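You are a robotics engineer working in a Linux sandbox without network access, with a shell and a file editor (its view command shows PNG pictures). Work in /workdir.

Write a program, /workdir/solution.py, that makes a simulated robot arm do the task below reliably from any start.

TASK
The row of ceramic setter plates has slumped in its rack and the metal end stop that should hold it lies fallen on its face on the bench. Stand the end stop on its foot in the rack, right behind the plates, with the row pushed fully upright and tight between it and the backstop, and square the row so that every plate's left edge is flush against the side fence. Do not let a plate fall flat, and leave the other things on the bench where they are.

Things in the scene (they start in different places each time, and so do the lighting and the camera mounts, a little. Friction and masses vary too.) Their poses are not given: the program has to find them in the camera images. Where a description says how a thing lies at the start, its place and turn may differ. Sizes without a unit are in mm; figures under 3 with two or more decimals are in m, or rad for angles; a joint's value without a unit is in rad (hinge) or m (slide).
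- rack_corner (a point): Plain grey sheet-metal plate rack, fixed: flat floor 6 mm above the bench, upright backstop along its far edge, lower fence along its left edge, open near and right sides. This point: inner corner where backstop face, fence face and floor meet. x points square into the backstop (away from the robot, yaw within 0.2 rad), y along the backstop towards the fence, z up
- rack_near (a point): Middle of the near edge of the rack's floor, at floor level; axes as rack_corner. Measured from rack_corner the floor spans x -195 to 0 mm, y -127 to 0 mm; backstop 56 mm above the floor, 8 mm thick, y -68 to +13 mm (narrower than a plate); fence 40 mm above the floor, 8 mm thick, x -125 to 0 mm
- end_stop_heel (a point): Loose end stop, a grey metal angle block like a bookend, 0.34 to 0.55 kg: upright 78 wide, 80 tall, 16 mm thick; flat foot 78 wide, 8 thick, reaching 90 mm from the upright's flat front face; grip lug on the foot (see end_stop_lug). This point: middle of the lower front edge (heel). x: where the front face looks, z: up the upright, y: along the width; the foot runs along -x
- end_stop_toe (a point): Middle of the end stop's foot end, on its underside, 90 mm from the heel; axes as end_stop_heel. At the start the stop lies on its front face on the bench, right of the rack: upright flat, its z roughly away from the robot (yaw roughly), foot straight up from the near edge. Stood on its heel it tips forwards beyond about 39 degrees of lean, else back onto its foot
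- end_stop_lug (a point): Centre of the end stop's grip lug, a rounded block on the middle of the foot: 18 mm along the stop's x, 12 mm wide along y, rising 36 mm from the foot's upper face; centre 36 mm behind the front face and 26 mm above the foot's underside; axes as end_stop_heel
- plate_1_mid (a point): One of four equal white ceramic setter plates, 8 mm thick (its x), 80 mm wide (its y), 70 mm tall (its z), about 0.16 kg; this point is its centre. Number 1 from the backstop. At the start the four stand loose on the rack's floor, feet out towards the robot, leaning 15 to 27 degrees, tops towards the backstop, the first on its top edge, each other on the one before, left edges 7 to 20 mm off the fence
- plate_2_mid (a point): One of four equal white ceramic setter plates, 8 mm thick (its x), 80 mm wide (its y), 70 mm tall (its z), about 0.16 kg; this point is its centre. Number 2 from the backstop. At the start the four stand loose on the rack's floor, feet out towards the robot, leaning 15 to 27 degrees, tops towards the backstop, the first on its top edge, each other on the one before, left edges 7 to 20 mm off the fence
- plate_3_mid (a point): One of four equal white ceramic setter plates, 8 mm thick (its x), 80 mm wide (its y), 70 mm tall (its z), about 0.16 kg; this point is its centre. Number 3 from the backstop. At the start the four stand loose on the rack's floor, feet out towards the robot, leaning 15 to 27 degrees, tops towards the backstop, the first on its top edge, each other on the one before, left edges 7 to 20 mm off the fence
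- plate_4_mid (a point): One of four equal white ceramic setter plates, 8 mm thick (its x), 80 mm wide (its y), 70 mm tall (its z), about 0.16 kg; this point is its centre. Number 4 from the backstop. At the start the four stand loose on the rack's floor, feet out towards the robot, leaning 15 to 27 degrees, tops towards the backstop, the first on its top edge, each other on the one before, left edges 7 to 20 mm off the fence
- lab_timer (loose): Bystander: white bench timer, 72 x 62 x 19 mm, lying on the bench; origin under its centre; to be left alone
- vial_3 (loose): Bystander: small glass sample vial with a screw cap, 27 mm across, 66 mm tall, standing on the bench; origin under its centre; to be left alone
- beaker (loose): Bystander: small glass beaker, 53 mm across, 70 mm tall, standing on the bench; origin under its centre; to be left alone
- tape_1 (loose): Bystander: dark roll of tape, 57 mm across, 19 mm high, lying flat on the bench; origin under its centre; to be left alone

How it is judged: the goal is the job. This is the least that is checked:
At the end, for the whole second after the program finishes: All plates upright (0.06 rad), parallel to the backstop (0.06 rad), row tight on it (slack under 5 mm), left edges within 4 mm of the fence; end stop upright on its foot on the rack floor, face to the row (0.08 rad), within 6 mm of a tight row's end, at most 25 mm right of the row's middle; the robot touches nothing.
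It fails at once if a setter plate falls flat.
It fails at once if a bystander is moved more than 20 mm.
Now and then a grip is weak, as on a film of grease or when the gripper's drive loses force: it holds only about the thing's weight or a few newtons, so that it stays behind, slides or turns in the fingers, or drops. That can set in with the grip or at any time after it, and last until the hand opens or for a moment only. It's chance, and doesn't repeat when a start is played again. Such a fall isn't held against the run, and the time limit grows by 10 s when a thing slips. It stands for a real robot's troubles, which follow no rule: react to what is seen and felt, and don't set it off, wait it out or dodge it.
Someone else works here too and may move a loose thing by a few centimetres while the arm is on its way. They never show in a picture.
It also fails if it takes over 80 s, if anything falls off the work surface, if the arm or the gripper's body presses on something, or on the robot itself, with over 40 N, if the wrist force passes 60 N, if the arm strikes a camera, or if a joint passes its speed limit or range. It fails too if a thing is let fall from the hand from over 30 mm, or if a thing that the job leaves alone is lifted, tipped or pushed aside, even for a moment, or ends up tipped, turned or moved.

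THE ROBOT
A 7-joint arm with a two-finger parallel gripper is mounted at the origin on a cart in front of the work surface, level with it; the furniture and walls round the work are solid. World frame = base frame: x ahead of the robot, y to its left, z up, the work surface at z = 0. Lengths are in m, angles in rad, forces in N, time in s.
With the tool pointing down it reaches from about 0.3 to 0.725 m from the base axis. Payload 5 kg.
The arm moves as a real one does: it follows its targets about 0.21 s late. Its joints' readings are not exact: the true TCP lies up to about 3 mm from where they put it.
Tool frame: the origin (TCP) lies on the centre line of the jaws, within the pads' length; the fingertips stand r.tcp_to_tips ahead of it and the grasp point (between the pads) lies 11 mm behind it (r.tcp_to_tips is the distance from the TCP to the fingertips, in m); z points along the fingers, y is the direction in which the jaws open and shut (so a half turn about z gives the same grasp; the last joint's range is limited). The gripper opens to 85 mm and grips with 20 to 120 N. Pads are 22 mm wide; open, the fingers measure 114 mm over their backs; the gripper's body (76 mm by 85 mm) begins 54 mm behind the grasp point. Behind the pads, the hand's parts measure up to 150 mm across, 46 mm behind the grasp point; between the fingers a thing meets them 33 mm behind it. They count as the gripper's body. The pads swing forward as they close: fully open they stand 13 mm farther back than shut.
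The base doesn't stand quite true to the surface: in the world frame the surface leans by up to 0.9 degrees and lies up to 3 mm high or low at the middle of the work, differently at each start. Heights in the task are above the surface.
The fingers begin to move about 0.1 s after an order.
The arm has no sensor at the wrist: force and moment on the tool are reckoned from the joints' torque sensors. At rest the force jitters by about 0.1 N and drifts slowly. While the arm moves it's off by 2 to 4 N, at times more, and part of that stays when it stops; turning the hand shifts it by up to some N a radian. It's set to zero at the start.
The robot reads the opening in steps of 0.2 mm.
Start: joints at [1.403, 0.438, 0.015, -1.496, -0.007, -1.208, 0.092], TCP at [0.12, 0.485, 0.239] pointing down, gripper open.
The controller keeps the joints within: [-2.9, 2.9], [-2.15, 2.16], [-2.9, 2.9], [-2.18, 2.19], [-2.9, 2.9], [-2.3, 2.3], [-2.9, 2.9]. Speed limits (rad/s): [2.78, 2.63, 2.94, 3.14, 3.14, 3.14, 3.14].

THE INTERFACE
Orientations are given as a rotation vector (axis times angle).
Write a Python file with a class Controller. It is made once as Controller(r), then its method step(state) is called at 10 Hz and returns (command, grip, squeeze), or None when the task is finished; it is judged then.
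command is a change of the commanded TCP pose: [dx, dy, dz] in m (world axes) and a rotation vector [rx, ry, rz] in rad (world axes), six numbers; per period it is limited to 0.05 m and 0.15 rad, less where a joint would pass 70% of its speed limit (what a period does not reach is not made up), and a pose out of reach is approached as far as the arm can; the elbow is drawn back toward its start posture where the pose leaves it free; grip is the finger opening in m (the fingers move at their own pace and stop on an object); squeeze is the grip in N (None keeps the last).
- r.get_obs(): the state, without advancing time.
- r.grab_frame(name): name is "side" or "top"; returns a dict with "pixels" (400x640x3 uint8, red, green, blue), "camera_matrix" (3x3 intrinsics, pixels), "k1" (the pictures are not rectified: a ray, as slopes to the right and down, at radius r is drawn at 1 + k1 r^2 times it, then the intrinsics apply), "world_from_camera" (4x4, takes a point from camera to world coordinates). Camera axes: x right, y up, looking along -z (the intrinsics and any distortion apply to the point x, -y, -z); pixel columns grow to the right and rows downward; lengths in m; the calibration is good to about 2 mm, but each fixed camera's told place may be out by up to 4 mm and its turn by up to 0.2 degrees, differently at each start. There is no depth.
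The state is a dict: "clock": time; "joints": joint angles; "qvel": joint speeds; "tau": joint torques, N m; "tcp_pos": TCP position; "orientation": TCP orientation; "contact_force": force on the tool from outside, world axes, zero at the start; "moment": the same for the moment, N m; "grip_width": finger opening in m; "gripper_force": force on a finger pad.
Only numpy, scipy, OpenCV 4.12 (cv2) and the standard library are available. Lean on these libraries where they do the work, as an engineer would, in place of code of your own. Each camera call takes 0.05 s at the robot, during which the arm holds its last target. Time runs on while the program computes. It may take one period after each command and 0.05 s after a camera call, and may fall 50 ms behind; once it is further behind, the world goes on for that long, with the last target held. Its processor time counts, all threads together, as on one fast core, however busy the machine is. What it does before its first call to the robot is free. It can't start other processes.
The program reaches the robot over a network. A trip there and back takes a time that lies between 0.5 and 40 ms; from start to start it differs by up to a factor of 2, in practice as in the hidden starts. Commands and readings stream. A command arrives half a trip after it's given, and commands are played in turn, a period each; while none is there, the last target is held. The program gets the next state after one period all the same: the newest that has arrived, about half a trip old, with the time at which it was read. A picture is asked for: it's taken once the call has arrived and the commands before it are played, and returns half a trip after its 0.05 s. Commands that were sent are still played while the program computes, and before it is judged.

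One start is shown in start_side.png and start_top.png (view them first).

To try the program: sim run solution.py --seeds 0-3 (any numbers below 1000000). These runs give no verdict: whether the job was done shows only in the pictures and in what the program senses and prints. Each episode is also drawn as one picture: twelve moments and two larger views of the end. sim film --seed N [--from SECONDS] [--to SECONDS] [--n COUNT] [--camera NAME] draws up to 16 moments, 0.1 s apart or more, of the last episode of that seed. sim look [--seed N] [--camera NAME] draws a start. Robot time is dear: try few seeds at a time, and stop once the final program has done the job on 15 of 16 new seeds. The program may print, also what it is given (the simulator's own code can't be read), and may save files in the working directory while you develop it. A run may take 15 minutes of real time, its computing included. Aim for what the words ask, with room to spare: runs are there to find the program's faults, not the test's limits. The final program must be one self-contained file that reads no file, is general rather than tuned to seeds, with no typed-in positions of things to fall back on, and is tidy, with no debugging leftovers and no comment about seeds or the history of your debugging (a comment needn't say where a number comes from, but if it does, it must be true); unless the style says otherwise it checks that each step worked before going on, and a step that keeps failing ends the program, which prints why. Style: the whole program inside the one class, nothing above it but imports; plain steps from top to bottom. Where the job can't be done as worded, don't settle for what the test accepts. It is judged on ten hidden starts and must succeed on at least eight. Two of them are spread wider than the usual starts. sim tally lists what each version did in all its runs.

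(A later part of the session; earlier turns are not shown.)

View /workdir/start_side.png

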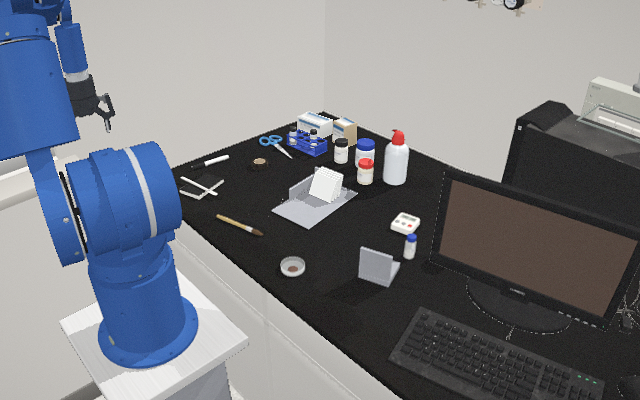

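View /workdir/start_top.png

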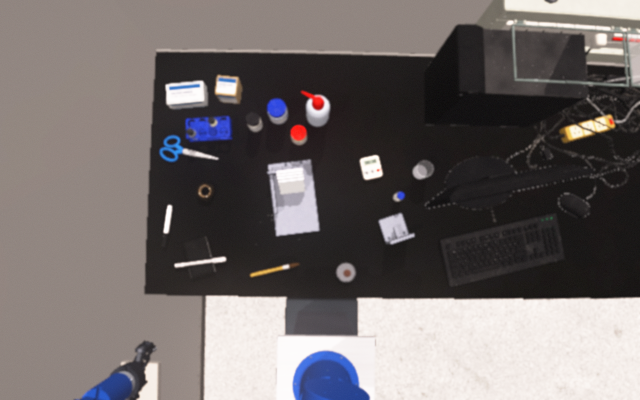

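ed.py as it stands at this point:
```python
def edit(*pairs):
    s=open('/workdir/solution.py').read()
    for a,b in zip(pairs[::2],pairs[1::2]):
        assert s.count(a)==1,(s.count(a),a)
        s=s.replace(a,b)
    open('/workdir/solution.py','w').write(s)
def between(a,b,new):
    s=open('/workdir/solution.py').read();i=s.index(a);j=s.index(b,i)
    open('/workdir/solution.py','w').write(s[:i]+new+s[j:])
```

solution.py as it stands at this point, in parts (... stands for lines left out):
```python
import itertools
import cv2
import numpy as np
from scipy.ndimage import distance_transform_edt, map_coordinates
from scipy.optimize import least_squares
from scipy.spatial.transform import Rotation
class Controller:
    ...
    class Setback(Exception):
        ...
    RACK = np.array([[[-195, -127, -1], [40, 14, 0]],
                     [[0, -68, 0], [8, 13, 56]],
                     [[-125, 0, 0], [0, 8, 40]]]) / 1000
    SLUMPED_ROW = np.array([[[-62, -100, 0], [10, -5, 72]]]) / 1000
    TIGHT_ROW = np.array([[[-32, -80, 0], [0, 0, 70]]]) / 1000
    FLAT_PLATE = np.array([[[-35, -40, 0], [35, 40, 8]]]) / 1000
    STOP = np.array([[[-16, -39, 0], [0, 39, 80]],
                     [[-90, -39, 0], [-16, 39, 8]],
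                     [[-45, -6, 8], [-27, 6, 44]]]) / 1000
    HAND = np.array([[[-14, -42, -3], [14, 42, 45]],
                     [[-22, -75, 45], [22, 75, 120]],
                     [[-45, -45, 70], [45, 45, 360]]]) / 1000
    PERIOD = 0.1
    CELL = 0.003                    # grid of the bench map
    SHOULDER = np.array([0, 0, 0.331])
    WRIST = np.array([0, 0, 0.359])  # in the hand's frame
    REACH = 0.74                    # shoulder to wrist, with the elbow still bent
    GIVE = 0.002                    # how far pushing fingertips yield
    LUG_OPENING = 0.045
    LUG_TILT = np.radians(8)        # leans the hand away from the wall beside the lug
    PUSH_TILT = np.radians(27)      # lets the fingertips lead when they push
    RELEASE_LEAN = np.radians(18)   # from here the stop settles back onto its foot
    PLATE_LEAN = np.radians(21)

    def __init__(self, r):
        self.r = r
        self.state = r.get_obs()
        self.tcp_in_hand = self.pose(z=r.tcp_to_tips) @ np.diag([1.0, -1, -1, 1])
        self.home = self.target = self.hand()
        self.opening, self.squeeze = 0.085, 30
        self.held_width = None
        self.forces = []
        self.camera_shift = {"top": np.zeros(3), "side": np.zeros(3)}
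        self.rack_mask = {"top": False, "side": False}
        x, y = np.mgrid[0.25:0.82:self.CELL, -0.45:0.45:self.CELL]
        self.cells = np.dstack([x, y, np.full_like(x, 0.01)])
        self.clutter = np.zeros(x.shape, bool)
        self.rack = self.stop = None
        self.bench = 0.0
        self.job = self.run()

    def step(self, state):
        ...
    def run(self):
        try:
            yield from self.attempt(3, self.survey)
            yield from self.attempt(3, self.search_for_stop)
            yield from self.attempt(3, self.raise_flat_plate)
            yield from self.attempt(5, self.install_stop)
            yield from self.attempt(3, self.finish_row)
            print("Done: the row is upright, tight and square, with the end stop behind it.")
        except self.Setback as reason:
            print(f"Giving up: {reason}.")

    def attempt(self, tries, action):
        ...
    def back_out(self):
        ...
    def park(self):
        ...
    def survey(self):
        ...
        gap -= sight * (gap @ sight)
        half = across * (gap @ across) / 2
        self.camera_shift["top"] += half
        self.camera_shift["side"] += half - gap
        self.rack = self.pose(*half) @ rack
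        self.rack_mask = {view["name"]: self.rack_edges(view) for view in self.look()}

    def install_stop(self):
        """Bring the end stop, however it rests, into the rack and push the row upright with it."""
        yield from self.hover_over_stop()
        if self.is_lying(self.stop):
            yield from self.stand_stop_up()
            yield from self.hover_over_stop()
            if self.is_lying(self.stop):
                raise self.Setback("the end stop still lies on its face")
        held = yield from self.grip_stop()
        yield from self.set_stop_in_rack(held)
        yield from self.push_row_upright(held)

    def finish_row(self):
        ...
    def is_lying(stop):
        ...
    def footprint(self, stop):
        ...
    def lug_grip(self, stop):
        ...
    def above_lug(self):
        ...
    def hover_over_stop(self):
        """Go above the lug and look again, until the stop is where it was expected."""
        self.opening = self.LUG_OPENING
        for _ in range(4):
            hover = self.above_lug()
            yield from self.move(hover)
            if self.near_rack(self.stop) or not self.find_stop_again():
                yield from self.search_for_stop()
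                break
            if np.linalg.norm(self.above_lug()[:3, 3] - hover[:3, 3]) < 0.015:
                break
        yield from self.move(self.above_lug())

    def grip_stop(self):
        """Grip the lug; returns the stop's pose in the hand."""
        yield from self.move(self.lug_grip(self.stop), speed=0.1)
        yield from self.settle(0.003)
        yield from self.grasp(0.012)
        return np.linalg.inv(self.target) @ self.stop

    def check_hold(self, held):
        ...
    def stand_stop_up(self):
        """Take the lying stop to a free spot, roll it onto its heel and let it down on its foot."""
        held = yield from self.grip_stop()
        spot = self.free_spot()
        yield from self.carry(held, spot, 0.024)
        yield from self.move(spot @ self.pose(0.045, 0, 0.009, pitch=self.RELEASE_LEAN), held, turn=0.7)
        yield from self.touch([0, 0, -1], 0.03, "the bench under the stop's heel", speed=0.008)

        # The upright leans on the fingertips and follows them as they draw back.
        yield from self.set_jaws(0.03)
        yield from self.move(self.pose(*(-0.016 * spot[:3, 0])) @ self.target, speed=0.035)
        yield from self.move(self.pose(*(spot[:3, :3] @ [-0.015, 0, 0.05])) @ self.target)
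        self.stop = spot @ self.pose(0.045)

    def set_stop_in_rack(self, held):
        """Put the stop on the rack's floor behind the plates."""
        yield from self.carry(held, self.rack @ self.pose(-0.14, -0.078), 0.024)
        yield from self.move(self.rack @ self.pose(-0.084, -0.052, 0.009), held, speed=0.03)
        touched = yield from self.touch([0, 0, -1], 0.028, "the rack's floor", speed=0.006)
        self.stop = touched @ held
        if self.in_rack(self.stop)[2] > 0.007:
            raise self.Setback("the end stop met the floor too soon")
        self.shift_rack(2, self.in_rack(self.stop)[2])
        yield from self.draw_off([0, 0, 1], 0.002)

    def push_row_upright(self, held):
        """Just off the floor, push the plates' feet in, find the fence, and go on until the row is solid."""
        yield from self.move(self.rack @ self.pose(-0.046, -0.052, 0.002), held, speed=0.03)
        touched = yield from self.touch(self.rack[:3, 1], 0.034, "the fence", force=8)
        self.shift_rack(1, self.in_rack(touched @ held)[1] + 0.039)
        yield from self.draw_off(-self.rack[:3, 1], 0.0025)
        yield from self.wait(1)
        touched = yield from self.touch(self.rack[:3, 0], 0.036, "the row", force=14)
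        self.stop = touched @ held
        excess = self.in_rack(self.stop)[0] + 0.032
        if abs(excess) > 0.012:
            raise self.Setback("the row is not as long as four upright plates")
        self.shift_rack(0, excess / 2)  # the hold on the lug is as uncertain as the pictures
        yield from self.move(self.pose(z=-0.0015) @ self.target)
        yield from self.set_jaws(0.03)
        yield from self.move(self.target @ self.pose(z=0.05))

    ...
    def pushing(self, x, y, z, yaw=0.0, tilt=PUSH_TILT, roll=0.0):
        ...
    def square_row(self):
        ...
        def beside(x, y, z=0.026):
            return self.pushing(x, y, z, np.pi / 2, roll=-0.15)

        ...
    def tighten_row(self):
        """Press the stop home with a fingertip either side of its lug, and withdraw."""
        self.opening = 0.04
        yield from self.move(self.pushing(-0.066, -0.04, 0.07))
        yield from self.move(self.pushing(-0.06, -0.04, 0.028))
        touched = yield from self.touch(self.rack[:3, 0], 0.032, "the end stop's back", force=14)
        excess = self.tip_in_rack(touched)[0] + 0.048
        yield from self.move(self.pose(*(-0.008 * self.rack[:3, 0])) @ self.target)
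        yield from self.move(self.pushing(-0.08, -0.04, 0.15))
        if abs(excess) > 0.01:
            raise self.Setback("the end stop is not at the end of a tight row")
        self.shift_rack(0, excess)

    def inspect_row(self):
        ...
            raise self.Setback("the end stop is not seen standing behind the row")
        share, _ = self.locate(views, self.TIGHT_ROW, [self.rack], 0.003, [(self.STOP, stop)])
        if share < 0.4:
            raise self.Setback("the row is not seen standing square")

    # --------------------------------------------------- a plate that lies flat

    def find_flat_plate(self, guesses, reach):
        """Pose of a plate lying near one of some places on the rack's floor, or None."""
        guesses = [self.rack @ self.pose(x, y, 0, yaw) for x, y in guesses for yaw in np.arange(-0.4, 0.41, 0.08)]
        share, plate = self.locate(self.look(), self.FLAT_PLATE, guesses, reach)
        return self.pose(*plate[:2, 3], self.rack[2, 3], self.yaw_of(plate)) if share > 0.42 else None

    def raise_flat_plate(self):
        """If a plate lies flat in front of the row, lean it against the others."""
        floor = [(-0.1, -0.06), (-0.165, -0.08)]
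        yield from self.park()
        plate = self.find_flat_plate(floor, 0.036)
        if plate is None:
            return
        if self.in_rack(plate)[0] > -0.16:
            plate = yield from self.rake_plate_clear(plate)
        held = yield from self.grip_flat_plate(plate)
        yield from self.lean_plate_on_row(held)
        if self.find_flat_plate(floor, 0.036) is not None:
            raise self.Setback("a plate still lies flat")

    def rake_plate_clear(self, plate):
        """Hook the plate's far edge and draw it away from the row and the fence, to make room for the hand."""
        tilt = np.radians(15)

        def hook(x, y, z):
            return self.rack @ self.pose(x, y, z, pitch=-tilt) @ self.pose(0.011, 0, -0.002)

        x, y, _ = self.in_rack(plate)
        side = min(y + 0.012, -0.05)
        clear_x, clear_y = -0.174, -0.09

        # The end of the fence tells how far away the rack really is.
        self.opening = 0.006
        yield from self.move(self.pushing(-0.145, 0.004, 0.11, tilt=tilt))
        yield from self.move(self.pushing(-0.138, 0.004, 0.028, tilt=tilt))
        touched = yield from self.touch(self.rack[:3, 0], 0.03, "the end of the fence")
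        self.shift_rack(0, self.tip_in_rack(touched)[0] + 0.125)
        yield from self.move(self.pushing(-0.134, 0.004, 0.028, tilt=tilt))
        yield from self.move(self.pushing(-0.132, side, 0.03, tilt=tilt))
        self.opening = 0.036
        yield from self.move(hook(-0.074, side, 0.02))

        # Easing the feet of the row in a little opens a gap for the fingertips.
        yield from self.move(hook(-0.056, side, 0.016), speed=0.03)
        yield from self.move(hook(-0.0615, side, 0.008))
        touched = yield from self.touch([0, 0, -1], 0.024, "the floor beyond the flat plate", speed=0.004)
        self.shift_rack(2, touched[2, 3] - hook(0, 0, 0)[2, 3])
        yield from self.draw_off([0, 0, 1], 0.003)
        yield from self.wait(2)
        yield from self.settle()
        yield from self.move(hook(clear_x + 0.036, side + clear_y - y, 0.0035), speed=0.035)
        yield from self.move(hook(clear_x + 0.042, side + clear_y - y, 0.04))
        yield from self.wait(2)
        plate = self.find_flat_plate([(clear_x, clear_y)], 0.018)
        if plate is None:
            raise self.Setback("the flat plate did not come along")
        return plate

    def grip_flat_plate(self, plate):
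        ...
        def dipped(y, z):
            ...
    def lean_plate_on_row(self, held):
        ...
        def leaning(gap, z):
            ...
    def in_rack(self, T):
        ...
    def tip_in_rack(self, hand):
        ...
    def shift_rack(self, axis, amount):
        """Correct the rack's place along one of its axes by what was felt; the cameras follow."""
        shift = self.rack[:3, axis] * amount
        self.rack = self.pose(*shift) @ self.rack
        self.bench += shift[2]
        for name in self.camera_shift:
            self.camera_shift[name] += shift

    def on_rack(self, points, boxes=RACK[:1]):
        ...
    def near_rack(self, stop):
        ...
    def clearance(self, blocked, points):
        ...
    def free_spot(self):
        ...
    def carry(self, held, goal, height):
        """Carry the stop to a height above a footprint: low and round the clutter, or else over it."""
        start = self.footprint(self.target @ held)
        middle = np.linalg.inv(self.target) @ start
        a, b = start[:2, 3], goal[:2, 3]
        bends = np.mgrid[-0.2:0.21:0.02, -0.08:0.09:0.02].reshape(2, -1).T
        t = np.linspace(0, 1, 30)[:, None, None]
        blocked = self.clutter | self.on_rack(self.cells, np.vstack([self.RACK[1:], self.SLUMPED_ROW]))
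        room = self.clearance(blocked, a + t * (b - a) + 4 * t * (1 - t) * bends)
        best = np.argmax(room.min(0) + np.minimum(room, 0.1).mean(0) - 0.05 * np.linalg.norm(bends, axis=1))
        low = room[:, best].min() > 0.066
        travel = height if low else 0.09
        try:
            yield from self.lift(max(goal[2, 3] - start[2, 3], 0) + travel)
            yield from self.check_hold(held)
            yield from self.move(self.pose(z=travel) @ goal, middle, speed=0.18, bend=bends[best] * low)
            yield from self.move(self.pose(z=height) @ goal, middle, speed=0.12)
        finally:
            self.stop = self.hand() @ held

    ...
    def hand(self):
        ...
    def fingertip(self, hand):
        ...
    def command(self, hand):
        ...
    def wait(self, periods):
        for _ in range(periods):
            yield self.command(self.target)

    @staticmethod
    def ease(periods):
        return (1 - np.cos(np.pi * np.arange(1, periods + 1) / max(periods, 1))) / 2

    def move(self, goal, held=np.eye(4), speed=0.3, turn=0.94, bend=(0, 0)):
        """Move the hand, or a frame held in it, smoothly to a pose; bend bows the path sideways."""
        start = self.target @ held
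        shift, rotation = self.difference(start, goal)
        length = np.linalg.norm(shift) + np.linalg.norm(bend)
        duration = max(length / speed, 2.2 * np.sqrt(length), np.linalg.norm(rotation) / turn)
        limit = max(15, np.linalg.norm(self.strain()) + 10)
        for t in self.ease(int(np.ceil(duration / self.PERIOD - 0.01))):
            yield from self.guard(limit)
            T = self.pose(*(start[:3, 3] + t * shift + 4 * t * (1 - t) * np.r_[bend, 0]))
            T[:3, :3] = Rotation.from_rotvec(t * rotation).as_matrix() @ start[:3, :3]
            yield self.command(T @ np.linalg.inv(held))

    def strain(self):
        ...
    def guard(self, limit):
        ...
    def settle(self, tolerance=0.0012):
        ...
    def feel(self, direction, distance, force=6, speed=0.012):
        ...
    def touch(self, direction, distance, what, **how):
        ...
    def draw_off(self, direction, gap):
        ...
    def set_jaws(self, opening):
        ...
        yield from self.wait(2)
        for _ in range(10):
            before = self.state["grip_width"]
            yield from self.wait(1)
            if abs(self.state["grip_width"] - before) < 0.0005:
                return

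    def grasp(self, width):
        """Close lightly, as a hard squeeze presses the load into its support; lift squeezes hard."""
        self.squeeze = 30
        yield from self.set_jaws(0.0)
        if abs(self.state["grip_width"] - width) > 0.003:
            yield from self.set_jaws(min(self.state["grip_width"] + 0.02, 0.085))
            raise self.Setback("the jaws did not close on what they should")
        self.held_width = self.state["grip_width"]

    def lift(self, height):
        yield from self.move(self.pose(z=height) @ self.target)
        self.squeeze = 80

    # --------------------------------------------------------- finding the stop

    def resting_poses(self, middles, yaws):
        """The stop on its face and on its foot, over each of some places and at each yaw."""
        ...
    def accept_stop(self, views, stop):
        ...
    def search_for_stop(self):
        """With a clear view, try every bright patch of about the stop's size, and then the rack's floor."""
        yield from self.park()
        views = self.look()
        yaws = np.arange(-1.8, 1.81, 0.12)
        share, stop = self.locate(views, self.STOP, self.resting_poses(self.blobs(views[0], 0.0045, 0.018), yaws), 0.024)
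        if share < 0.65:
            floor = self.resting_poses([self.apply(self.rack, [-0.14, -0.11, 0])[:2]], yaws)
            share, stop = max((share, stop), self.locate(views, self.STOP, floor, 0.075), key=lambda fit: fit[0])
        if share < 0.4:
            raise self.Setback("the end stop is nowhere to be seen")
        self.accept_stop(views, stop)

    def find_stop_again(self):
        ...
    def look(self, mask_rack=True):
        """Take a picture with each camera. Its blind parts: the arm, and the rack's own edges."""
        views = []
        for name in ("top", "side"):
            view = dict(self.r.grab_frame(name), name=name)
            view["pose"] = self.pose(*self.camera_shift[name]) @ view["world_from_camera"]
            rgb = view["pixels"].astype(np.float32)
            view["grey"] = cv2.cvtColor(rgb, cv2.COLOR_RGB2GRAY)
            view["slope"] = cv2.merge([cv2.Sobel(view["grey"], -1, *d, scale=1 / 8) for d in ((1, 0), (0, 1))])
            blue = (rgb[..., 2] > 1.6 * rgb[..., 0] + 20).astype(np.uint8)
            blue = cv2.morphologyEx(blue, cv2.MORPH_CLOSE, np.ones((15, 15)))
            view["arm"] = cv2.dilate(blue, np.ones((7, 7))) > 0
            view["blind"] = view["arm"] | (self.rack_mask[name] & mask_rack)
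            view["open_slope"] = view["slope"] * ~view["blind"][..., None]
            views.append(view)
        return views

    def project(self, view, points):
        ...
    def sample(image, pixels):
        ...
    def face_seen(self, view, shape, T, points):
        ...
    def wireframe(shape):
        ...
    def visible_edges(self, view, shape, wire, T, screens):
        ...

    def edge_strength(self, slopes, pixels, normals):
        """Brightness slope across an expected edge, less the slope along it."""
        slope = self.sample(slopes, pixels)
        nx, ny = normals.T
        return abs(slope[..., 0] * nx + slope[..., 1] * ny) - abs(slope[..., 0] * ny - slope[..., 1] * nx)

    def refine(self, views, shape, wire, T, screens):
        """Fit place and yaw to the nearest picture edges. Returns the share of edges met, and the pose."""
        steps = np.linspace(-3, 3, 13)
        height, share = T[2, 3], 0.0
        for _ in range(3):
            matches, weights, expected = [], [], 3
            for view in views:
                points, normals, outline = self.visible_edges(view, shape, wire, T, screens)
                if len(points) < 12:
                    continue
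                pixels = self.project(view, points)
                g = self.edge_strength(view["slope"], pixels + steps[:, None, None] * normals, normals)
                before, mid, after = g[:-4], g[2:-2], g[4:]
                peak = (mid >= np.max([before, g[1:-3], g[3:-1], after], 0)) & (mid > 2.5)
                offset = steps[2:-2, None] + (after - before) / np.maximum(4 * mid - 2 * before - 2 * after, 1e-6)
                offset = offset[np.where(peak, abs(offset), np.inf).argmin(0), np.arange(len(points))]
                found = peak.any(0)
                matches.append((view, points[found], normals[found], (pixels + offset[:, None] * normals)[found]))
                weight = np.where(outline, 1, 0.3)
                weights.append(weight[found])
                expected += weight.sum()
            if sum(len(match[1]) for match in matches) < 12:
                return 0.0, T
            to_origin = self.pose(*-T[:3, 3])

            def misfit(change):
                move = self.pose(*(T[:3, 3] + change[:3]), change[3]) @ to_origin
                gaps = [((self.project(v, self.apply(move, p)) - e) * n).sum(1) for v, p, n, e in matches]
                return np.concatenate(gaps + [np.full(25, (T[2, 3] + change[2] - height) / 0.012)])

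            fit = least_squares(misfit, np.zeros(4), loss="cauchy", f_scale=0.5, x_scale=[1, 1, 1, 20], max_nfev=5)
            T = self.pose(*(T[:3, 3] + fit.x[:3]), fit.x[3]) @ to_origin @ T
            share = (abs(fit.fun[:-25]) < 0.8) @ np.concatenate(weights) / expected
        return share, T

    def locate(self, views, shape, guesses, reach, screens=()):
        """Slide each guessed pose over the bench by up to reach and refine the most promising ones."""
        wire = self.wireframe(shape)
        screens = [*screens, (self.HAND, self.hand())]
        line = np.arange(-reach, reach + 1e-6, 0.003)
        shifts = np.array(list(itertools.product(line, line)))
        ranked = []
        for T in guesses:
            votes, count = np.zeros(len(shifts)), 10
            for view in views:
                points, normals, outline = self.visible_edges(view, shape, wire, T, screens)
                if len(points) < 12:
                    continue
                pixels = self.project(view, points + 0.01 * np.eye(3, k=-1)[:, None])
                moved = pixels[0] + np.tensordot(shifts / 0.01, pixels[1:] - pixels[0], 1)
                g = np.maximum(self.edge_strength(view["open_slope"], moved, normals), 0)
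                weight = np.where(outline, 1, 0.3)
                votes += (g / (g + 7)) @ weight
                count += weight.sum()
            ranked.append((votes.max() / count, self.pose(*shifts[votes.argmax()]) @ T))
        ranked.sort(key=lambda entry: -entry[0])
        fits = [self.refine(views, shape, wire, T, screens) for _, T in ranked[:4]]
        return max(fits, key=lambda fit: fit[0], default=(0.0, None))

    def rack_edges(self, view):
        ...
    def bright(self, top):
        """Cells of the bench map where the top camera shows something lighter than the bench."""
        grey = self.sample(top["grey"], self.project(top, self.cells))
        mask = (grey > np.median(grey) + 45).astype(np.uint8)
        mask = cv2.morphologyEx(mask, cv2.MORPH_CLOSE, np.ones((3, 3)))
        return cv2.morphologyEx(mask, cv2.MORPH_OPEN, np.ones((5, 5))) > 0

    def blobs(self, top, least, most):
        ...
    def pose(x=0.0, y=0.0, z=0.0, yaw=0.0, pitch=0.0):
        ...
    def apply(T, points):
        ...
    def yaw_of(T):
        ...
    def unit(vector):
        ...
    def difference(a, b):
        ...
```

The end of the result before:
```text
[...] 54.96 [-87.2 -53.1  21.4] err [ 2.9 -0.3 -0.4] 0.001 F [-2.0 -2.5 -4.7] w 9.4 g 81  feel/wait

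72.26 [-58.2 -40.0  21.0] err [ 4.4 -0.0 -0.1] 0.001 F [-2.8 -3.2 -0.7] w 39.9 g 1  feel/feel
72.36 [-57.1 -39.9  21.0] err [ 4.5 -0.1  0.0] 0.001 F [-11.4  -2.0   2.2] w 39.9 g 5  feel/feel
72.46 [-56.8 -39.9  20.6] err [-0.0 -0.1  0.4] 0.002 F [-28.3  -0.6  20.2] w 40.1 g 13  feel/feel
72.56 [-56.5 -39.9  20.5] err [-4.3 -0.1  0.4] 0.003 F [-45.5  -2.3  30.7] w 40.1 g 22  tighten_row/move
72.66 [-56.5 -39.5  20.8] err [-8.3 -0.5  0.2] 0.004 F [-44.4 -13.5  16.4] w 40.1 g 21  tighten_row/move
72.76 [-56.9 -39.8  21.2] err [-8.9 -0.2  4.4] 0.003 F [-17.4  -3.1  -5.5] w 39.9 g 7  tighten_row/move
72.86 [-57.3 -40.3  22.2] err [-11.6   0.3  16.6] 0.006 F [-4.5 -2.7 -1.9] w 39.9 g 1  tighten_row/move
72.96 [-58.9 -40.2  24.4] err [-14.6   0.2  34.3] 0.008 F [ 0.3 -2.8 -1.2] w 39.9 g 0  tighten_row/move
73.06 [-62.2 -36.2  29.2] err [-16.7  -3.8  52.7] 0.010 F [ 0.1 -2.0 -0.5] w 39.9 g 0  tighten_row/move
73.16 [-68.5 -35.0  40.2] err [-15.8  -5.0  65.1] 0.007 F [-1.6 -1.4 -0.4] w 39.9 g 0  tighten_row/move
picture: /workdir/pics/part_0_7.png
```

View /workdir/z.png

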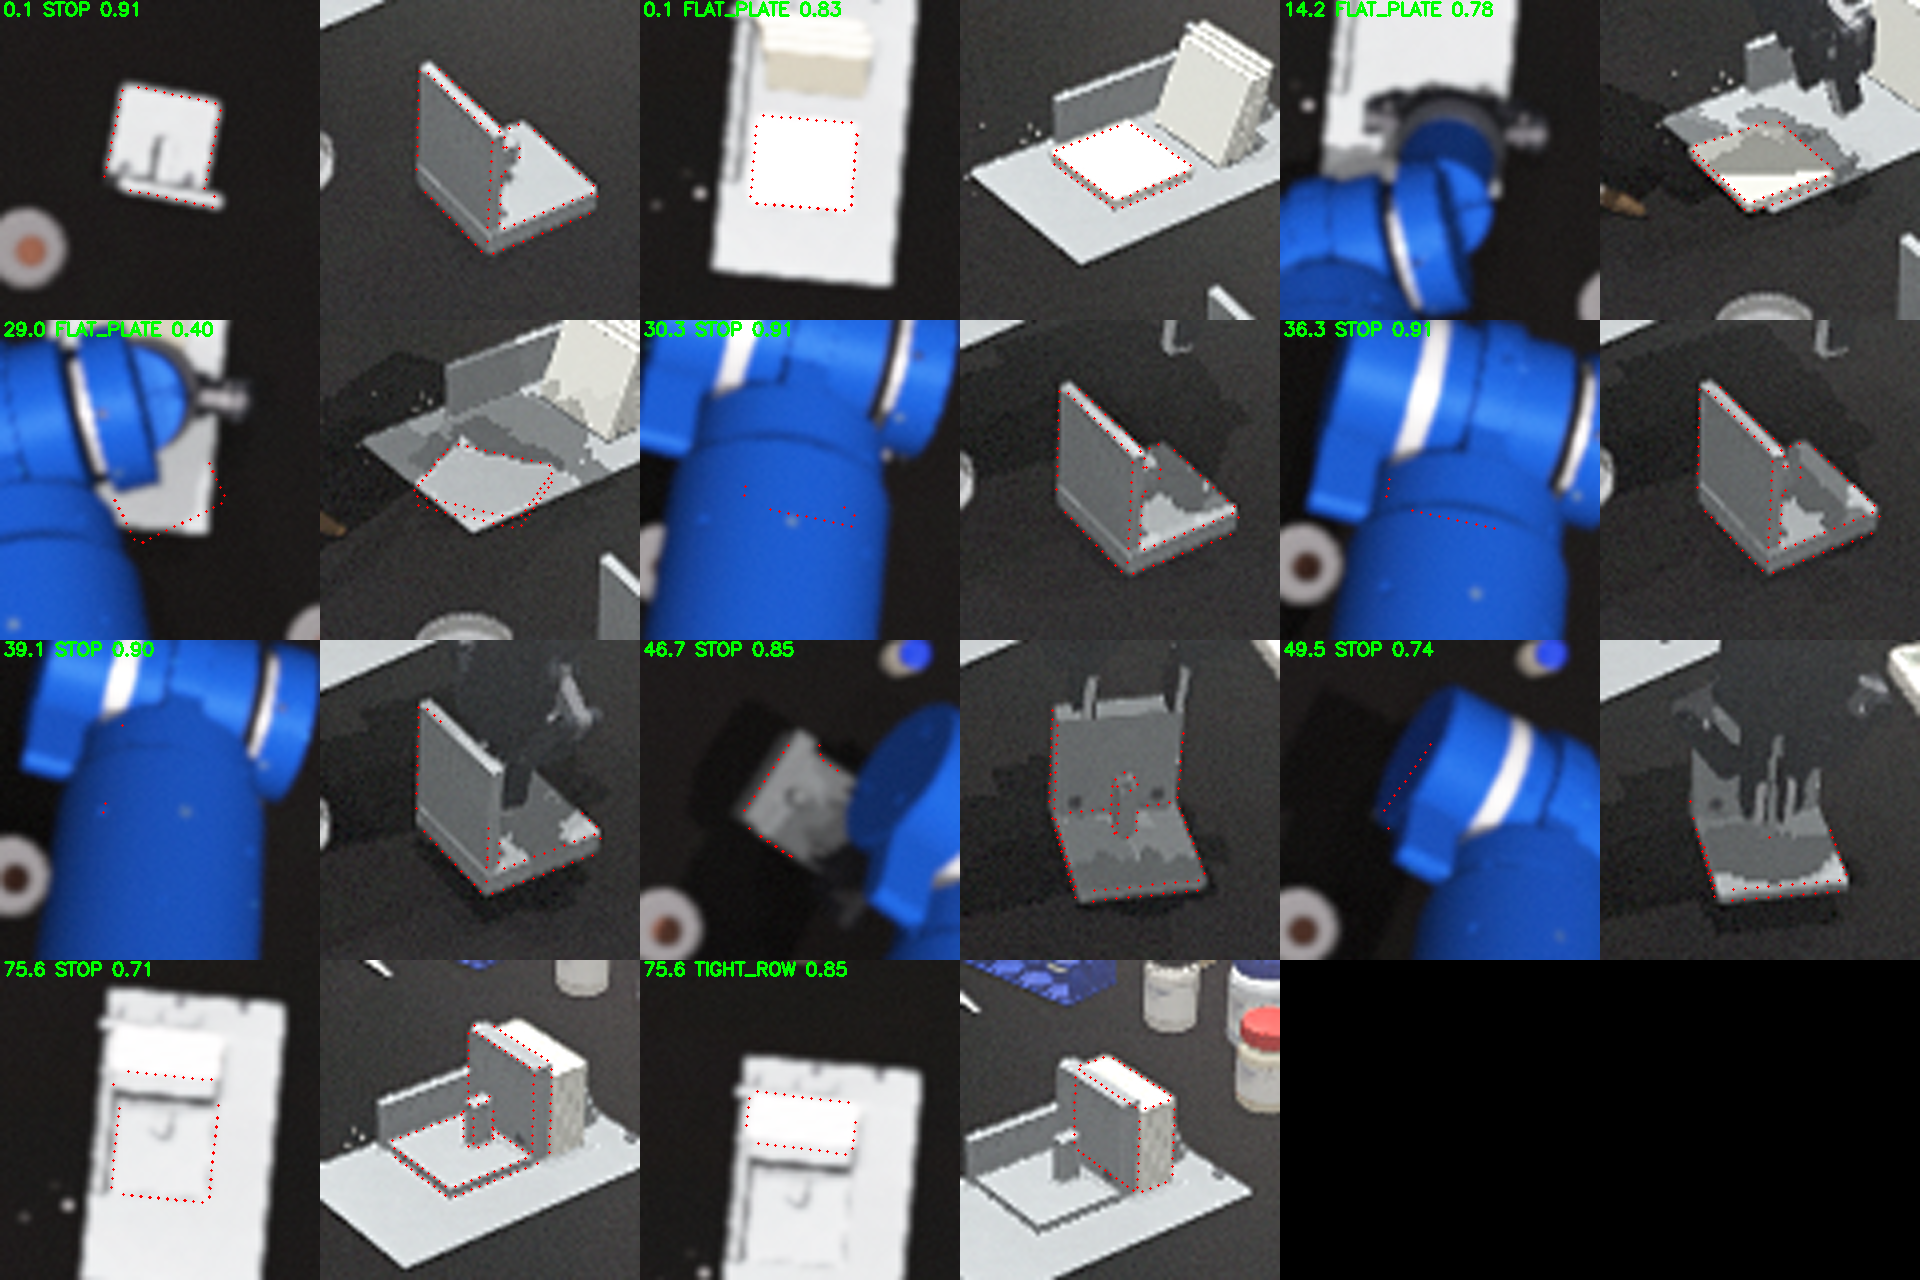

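```bash
cd /workdir; python3 - <<'E'
from ed import *
between("\n        # The end of the fence tells","        self.opening = 0.036\n","        yield from self.move(hook(-0.12, side, 0.06))\n")
edit('''        tilt = np.radians(15)

        def hook''','''        def hook''',"z, pitch=-tilt) @ self.pose(0.011","z, pitch=-self.PUSH_TILT) @ self.pose(0.011",
"np.radians(27)      #","np.radians(16)      #","np.pi / 2, roll=-0.15)","np.pi / 2, tilt=np.radians(27), roll=-0.15)",
"    def install_stop(self):",'''    def gauge_rack(self):
        """Touch the end of the fence, to learn how far away the rack really is."""
        self.opening = 0.006
        yield from self.move(self.pushing(-0.145, 0.004, 0.11))
        yield from self.move(self.pushing(-0.137, 0.004, 0.028))
        touched = yield from self.touch(self.rack[:3, 0], 0.03, "the end of the fence", speed=0.009)
        self.shift_rack(0, self.tip_in_rack(touched)[0] + 0.125)
        yield from self.draw_off(-self.rack[:3, 0], 0.007)
        yield from self.move(self.pushing(-0.135, -0.01, 0.06))

    def install_stop(self):''',
'''            yield from self.attempt(3, self.raise_flat_plate)
''','''            self.flat_plate = self.find_flat_plate()
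            yield from self.attempt(2, self.gauge_rack)
            if self.flat_plate is not None:
                yield from self.attempt(3, self.raise_flat_plate)
''',"self.rack = self.stop = None","self.rack = self.stop = self.flat_plate = None",
'''        excess = self.in_rack(self.stop)[0] + 0.032
        if abs(excess) > 0.012:''','''        if abs(self.in_rack(self.stop)[0] + 0.032) > 0.012:''',
"        self.shift_rack(0, excess / 2)  # the hold on the lug is as uncertain as the pictures\n","",
"self.pushing(-0.066, -0.04, 0.07)","self.pushing(-0.066, -0.04, 0.075)","self.pushing(-0.06, -0.04, 0.028)","self.pushing(-0.056, -0.04, 0.027)",
'''0.032, "the end stop's back", force=14)''','''0.02, "the end stop's back", force=10, speed=0.008)''',
"if abs(excess) > 0.01:","if abs(excess) > 0.004:","        self.shift_rack(0, excess)\n","",
"        self.bench += shift[2]\n","        self.stop = self.pose(*shift) @ self.stop\n        self.bench += shift[2]\n",
"; the cameras follow.","; all else that was seen follows.",
'''        if self.in_rack(self.stop)[2] > 0.007:''','''        if self.in_rack(self.stop)[2] > 0.011:''',
"        self.shift_rack(2, self.in_rack(self.stop)[2])\n","","-0.052, 0.009), held","-0.052, 0.011), held",
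"        yield from self.move(self.rack @ self.pose(-0.046, -0.052, 0.002), held, speed=0.03)","        yield from self.move(self.pose(*0.039 * self.rack[:3, 0]) @ self.target, speed=0.03)",
"        self.opening = self.LUG_OPENING\n","        yield from self.move(self.pose(z=max(0.11 - self.target[2, 3], 0)) @ self.target)\n        self.opening = self.LUG_OPENING\n",
"[-0.015, 0, 0.05]","[-0.02, 0, 0.08]",
"        yield from self.grasp(0.012)\n","        yield from self.grasp(0.012, rise=0.003)\n",
"        return np.linalg.inv(self.target) @ self.stop\n","        return np.linalg.inv(self.lug_grip(self.stop)) @ self.stop\n",
"def grasp(self, width):","def grasp(self, width, rise=0.0):",
'''"""Close lightly, as a hard squeeze presses the load into its support; lift squeezes hard."""
        self.squeeze = 30
''','''"""Close lightly while easing upwards, because closing pads press the load into its support."""
        self.opening, self.squeeze = 0.0, 25
        yield self.command(self.pose(z=rise) @ self.target)
''',
'''    def lift(self, height):
        yield from self.move(self.pose(z=height) @ self.target)''','''    def lift(self, height):
        """Raise the load, and squeeze hard once it is free."""
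        yield from self.move(self.pose(z=height) @ self.target, limit=50)''',
"bend=(0, 0))","bend=(0, 0), limit=15)","max(15, np","max(limit, np",
"def refine(self, views, shape, wire, T, screens):","def refine(self, views, shape, wire, T, screens, play):","height) / 0.012)","height) / play)",
"reach, screens=()):","reach, screens=(), play=0.002):","T, screens) for _","T, screens, play) for _",
'''refine the most promising ones."""''','''refine the most promising ones.

        screens are (shape, pose) pairs that may hide edges; play is how freely the height may change.
        """''',
'''        share, stop = self.locate(views, self.STOP, self.resting_poses(self.blobs(views[0], 0.0045, 0.018), yaws), 0.024)
        if share < 0.65:''','''        patches = self.resting_poses(self.blobs(views[0], 0.0045, 0.018), yaws)
        share, stop = self.locate(views, self.STOP, patches, 0.024, play=0.02)
        if share > 0.65:
            self.bench = stop[2, 3]
        else:''',
"        travel = height if low else 0.09\n","",
'''0) + travel)
            yield from self.check_hold(held)
            yield from self.move(self.pose(z=travel) @ goal, middle, speed=0.18, bend=bends[best] * low)
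            yield from self.move(self.pose(z=height) @ goal, middle, speed=0.12)
''','''0) + height)
            yield from self.check_hold(held)
            if room[:, best].min() > 0.064:
                yield from self.move(self.pose(z=height) @ goal, middle, speed=0.18, bend=bends[best])
            else:
                yield from self.move(self.pose(z=0.09) @ start, middle, speed=0.1)
                yield from self.move(self.pose(z=0.09) @ goal, middle, speed=0.18)
                yield from self.move(self.pose(z=height) @ goal, middle, speed=0.08)
''',"        low = room[:, best].min() > 0.066\n","",
'''            blue = cv2.morphologyEx(blue, cv2.MORPH_CLOSE''','''            blue = cv2.morphologyEx(blue, cv2.MORPH_OPEN, np.ones((11, 11)))
            blue = cv2.morphologyEx(blue, cv2.MORPH_CLOSE''',
'self.sample(top["grey"], self.project(top, self.cells))','self.sample(top["pixels"].max(2), self.project(top, self.cells))')
between("    def find_flat_plate","        if self.in_rack(plate)[0] > -0.16",'''    def find_flat_plate(self, places=((-0.1, -0.06), (-0.165, -0.08)), reach=0.036):
        """Pose, in the rack's frame, of a plate lying on its floor, or None."""
        guesses = [self.rack @ self.pose(x, y, 0, yaw) for x, y in places for yaw in np.arange(-0.4, 0.41, 0.08)]
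        share, plate = self.locate(self.look(), self.FLAT_PLATE, guesses, reach)
        return np.linalg.inv(self.rack) @ plate if share > 0.5 else None

    def raise_flat_plate(self):
        """Lean a plate that lies flat in front of the row against the others."""
        if self.flat_plate is None:
            yield from self.park()
            self.flat_plate = self.find_flat_plate()
            if self.flat_plate is None:
                return
        plate, self.flat_plate = self.rack @ self.flat_plate, None
''')
edit("self.find_flat_plate(floor, 0.036)","self.find_flat_plate()",'''come along")
        return plate''','''come along")
        return self.rack @ plate''')
E
sed -i 's/def locate(s,views,shape,guesses,reach,screens=()):/def locate(s,views,shape,*a,**k):/; s/super().locate(views,shape,guesses,reach,screens)/super().locate(views,shape,*a,**k)/; s/n=(\[k for k in/n=([k for k in/' wrap.txt
cat > tp.py <<'E'
import pickle,glob,cv2,numpy as np,re
from solution import Controller as C
class Rb:
    tcp_to_tips=.008
    def __init__(s,o,fr): s.fr=fr;s.o=o
    def get_obs(s): return s.o
    def grab_frame(s,n): return s.fr[n][0]
ims=[]
for f in sorted(glob.glob('d/s*.pkl'),key=lambda f:int(re.findall(r'\d+',f)[0])):
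    o,fr=pickle.load(open(f,'rb'));c=C(Rb(o,fr));c.forces=[np.zeros(3)]
    L=c.locate;sh=[]
    def loc(*a,**k): r=L(*a,**k);sh.append(round(float(r[0]),2));return r
    c.locate=loc
    list(c.survey());list(c.search_for_stop());p=c.find_flat_plate()
    top=c.look()[0];im=c.sample(top['pixels'],c.project(top,c.cells)).astype('u1');im[c.clutter]=im[c.clutter]//2+np.uint8([120,0,0])
    px=lambda p:tuple(((p[:2]-c.cells[0,0,:2])/c.CELL)[::-1].astype(int).tolist())
    spot=c.free_spot();c.check_hold=lambda h:iter(());hi=[]
    for stop,goal in((c.stop,spot),(spot@c.pose(.045),c.rack@c.pose(-.14,-.078))):
        c.target=c.lug_grip(stop);held=np.linalg.inv(c.target)@stop;z=0
        for _ in c.carry(held,goal,.024):
            T=c.footprint(c.target@held);z=max(z,T[2,3]);cv2.circle(im,px(T[:,3]),1,(0,255,0),-1)
        hi.append(bool(z>.06))
    cv2.circle(im,px(spot[:,3]),20,(255,255,0));cv2.line(im,px(spot[:,3]),px(spot[:,3]-.15*spot[:,0]),(255,255,0))
    print(f,sh,p is not None,'bench %.4f'%c.bench,hi)
    im=im[::-1,::-1].copy();cv2.putText(im,f[2:-4],(3,180),0,.6,(0,255,255),2);ims.append(im)
while len(ims)%6: ims.append(ims[0]*0)
cv2.imwrite('z.png',np.vstack([np.hstack(ims[i:i+6]) for i in range(0,len(ims),6)])[...,::-1])
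E
python3 tp.py
```

View /workdir/z.png

```text
d/s0.pkl [0.98, 0.93, 0.93, 0.18] False bench -0.0006 [False, False]
d/s1.pkl [0.98, 0.95, 0.92, 0.0] False bench 0.0011 [False, False]
d/s2.pkl [0.95, 0.83, 0.96, 0.26] False bench -0.0030 [False, False]
d/s3.pkl [0.99, 0.93, 0.84, 0.21] False bench -0.0005 [False, False]
d/s4.pkl [0.99, 0.95, 0.93, 0.02] False bench 0.0015 [False, False]
d/s5.pkl [0.96, 0.88, 0.95, 0.14] False bench -0.0039 [False, False]
d/s6.pkl [0.98, 0.95, 0.81, 0.25] False bench 0.0018 [False, False]
d/s7.pkl [0.98, 0.91, 0.89, 0.88] True bench -0.0032 [False, False]
d/s8.pkl [0.98, 0.96, 0.87, 0.02] False bench 0.0023 [False, False]
d/s9.pkl [0.99, 0.95, 0.93, 0.22] False bench 0.0020 [False, False]
d/s10.pkl [0.99, 0.93, 0.94, 0.24] False bench 0.0011 [False, False]
d/s11.pkl [0.98, 0.94, 0.88, 0.27] False bench 0.0025 [False, False]
d/s12.pkl [0.99, 0.93, 0.8, 0.19] False bench 0.0006 [False, False]
d/s13.pkl [0.99, 0.95, 0.92, 0.08] False bench 0.0008 [False, False]
d/s14.pkl [0.88, 0.92, 0.91, 0.08] False bench 0.0004 [False, False]
d/s15.pkl [0.98, 0.95, 0.83, 0.84] True bench -0.0036 [False, False]
d/s20.pkl [0.93, 0.83, 0.7, 0.06] False bench 0.0046 [False, False]
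d/s24.pkl [0.95, 0.94, 0.78, 0.27] False bench 0.0004 [False, False]
d/s26.pkl [0.99, 0.93, 0.93, 0.62] True bench 0.0006 [False, False]
d/s32.pkl [0.77, 0.92, 0.8, 0.55] True bench -0.0009 [False, False]
d/s38.pkl [0.96, 0.89, 0.92, 0.27] False bench 0.0009 [False, False]
d/s41.pkl [0.97, 0.94, 0.94, 0.16] False bench 0.0070 [False, False]
d/s43.pkl [0.84, 0.96, 0.97, 0.82] True bench 0.0018 [False, False]
d/s44.pkl [0.99, 0.92, 0.86, 0.29] False bench 0.0014 [False, False]
d/s49.pkl [0.95, 0.89, 0.93, 0.65] True bench -0.0031 [False, False]
d/s56.pkl [0.98, 0.94, 0.95, 0.21] False bench 0.0029 [False, False]
d/s59.pkl [0.98, 0.9, 0.88, 0.69] True bench 0.0059 [False, False]
```

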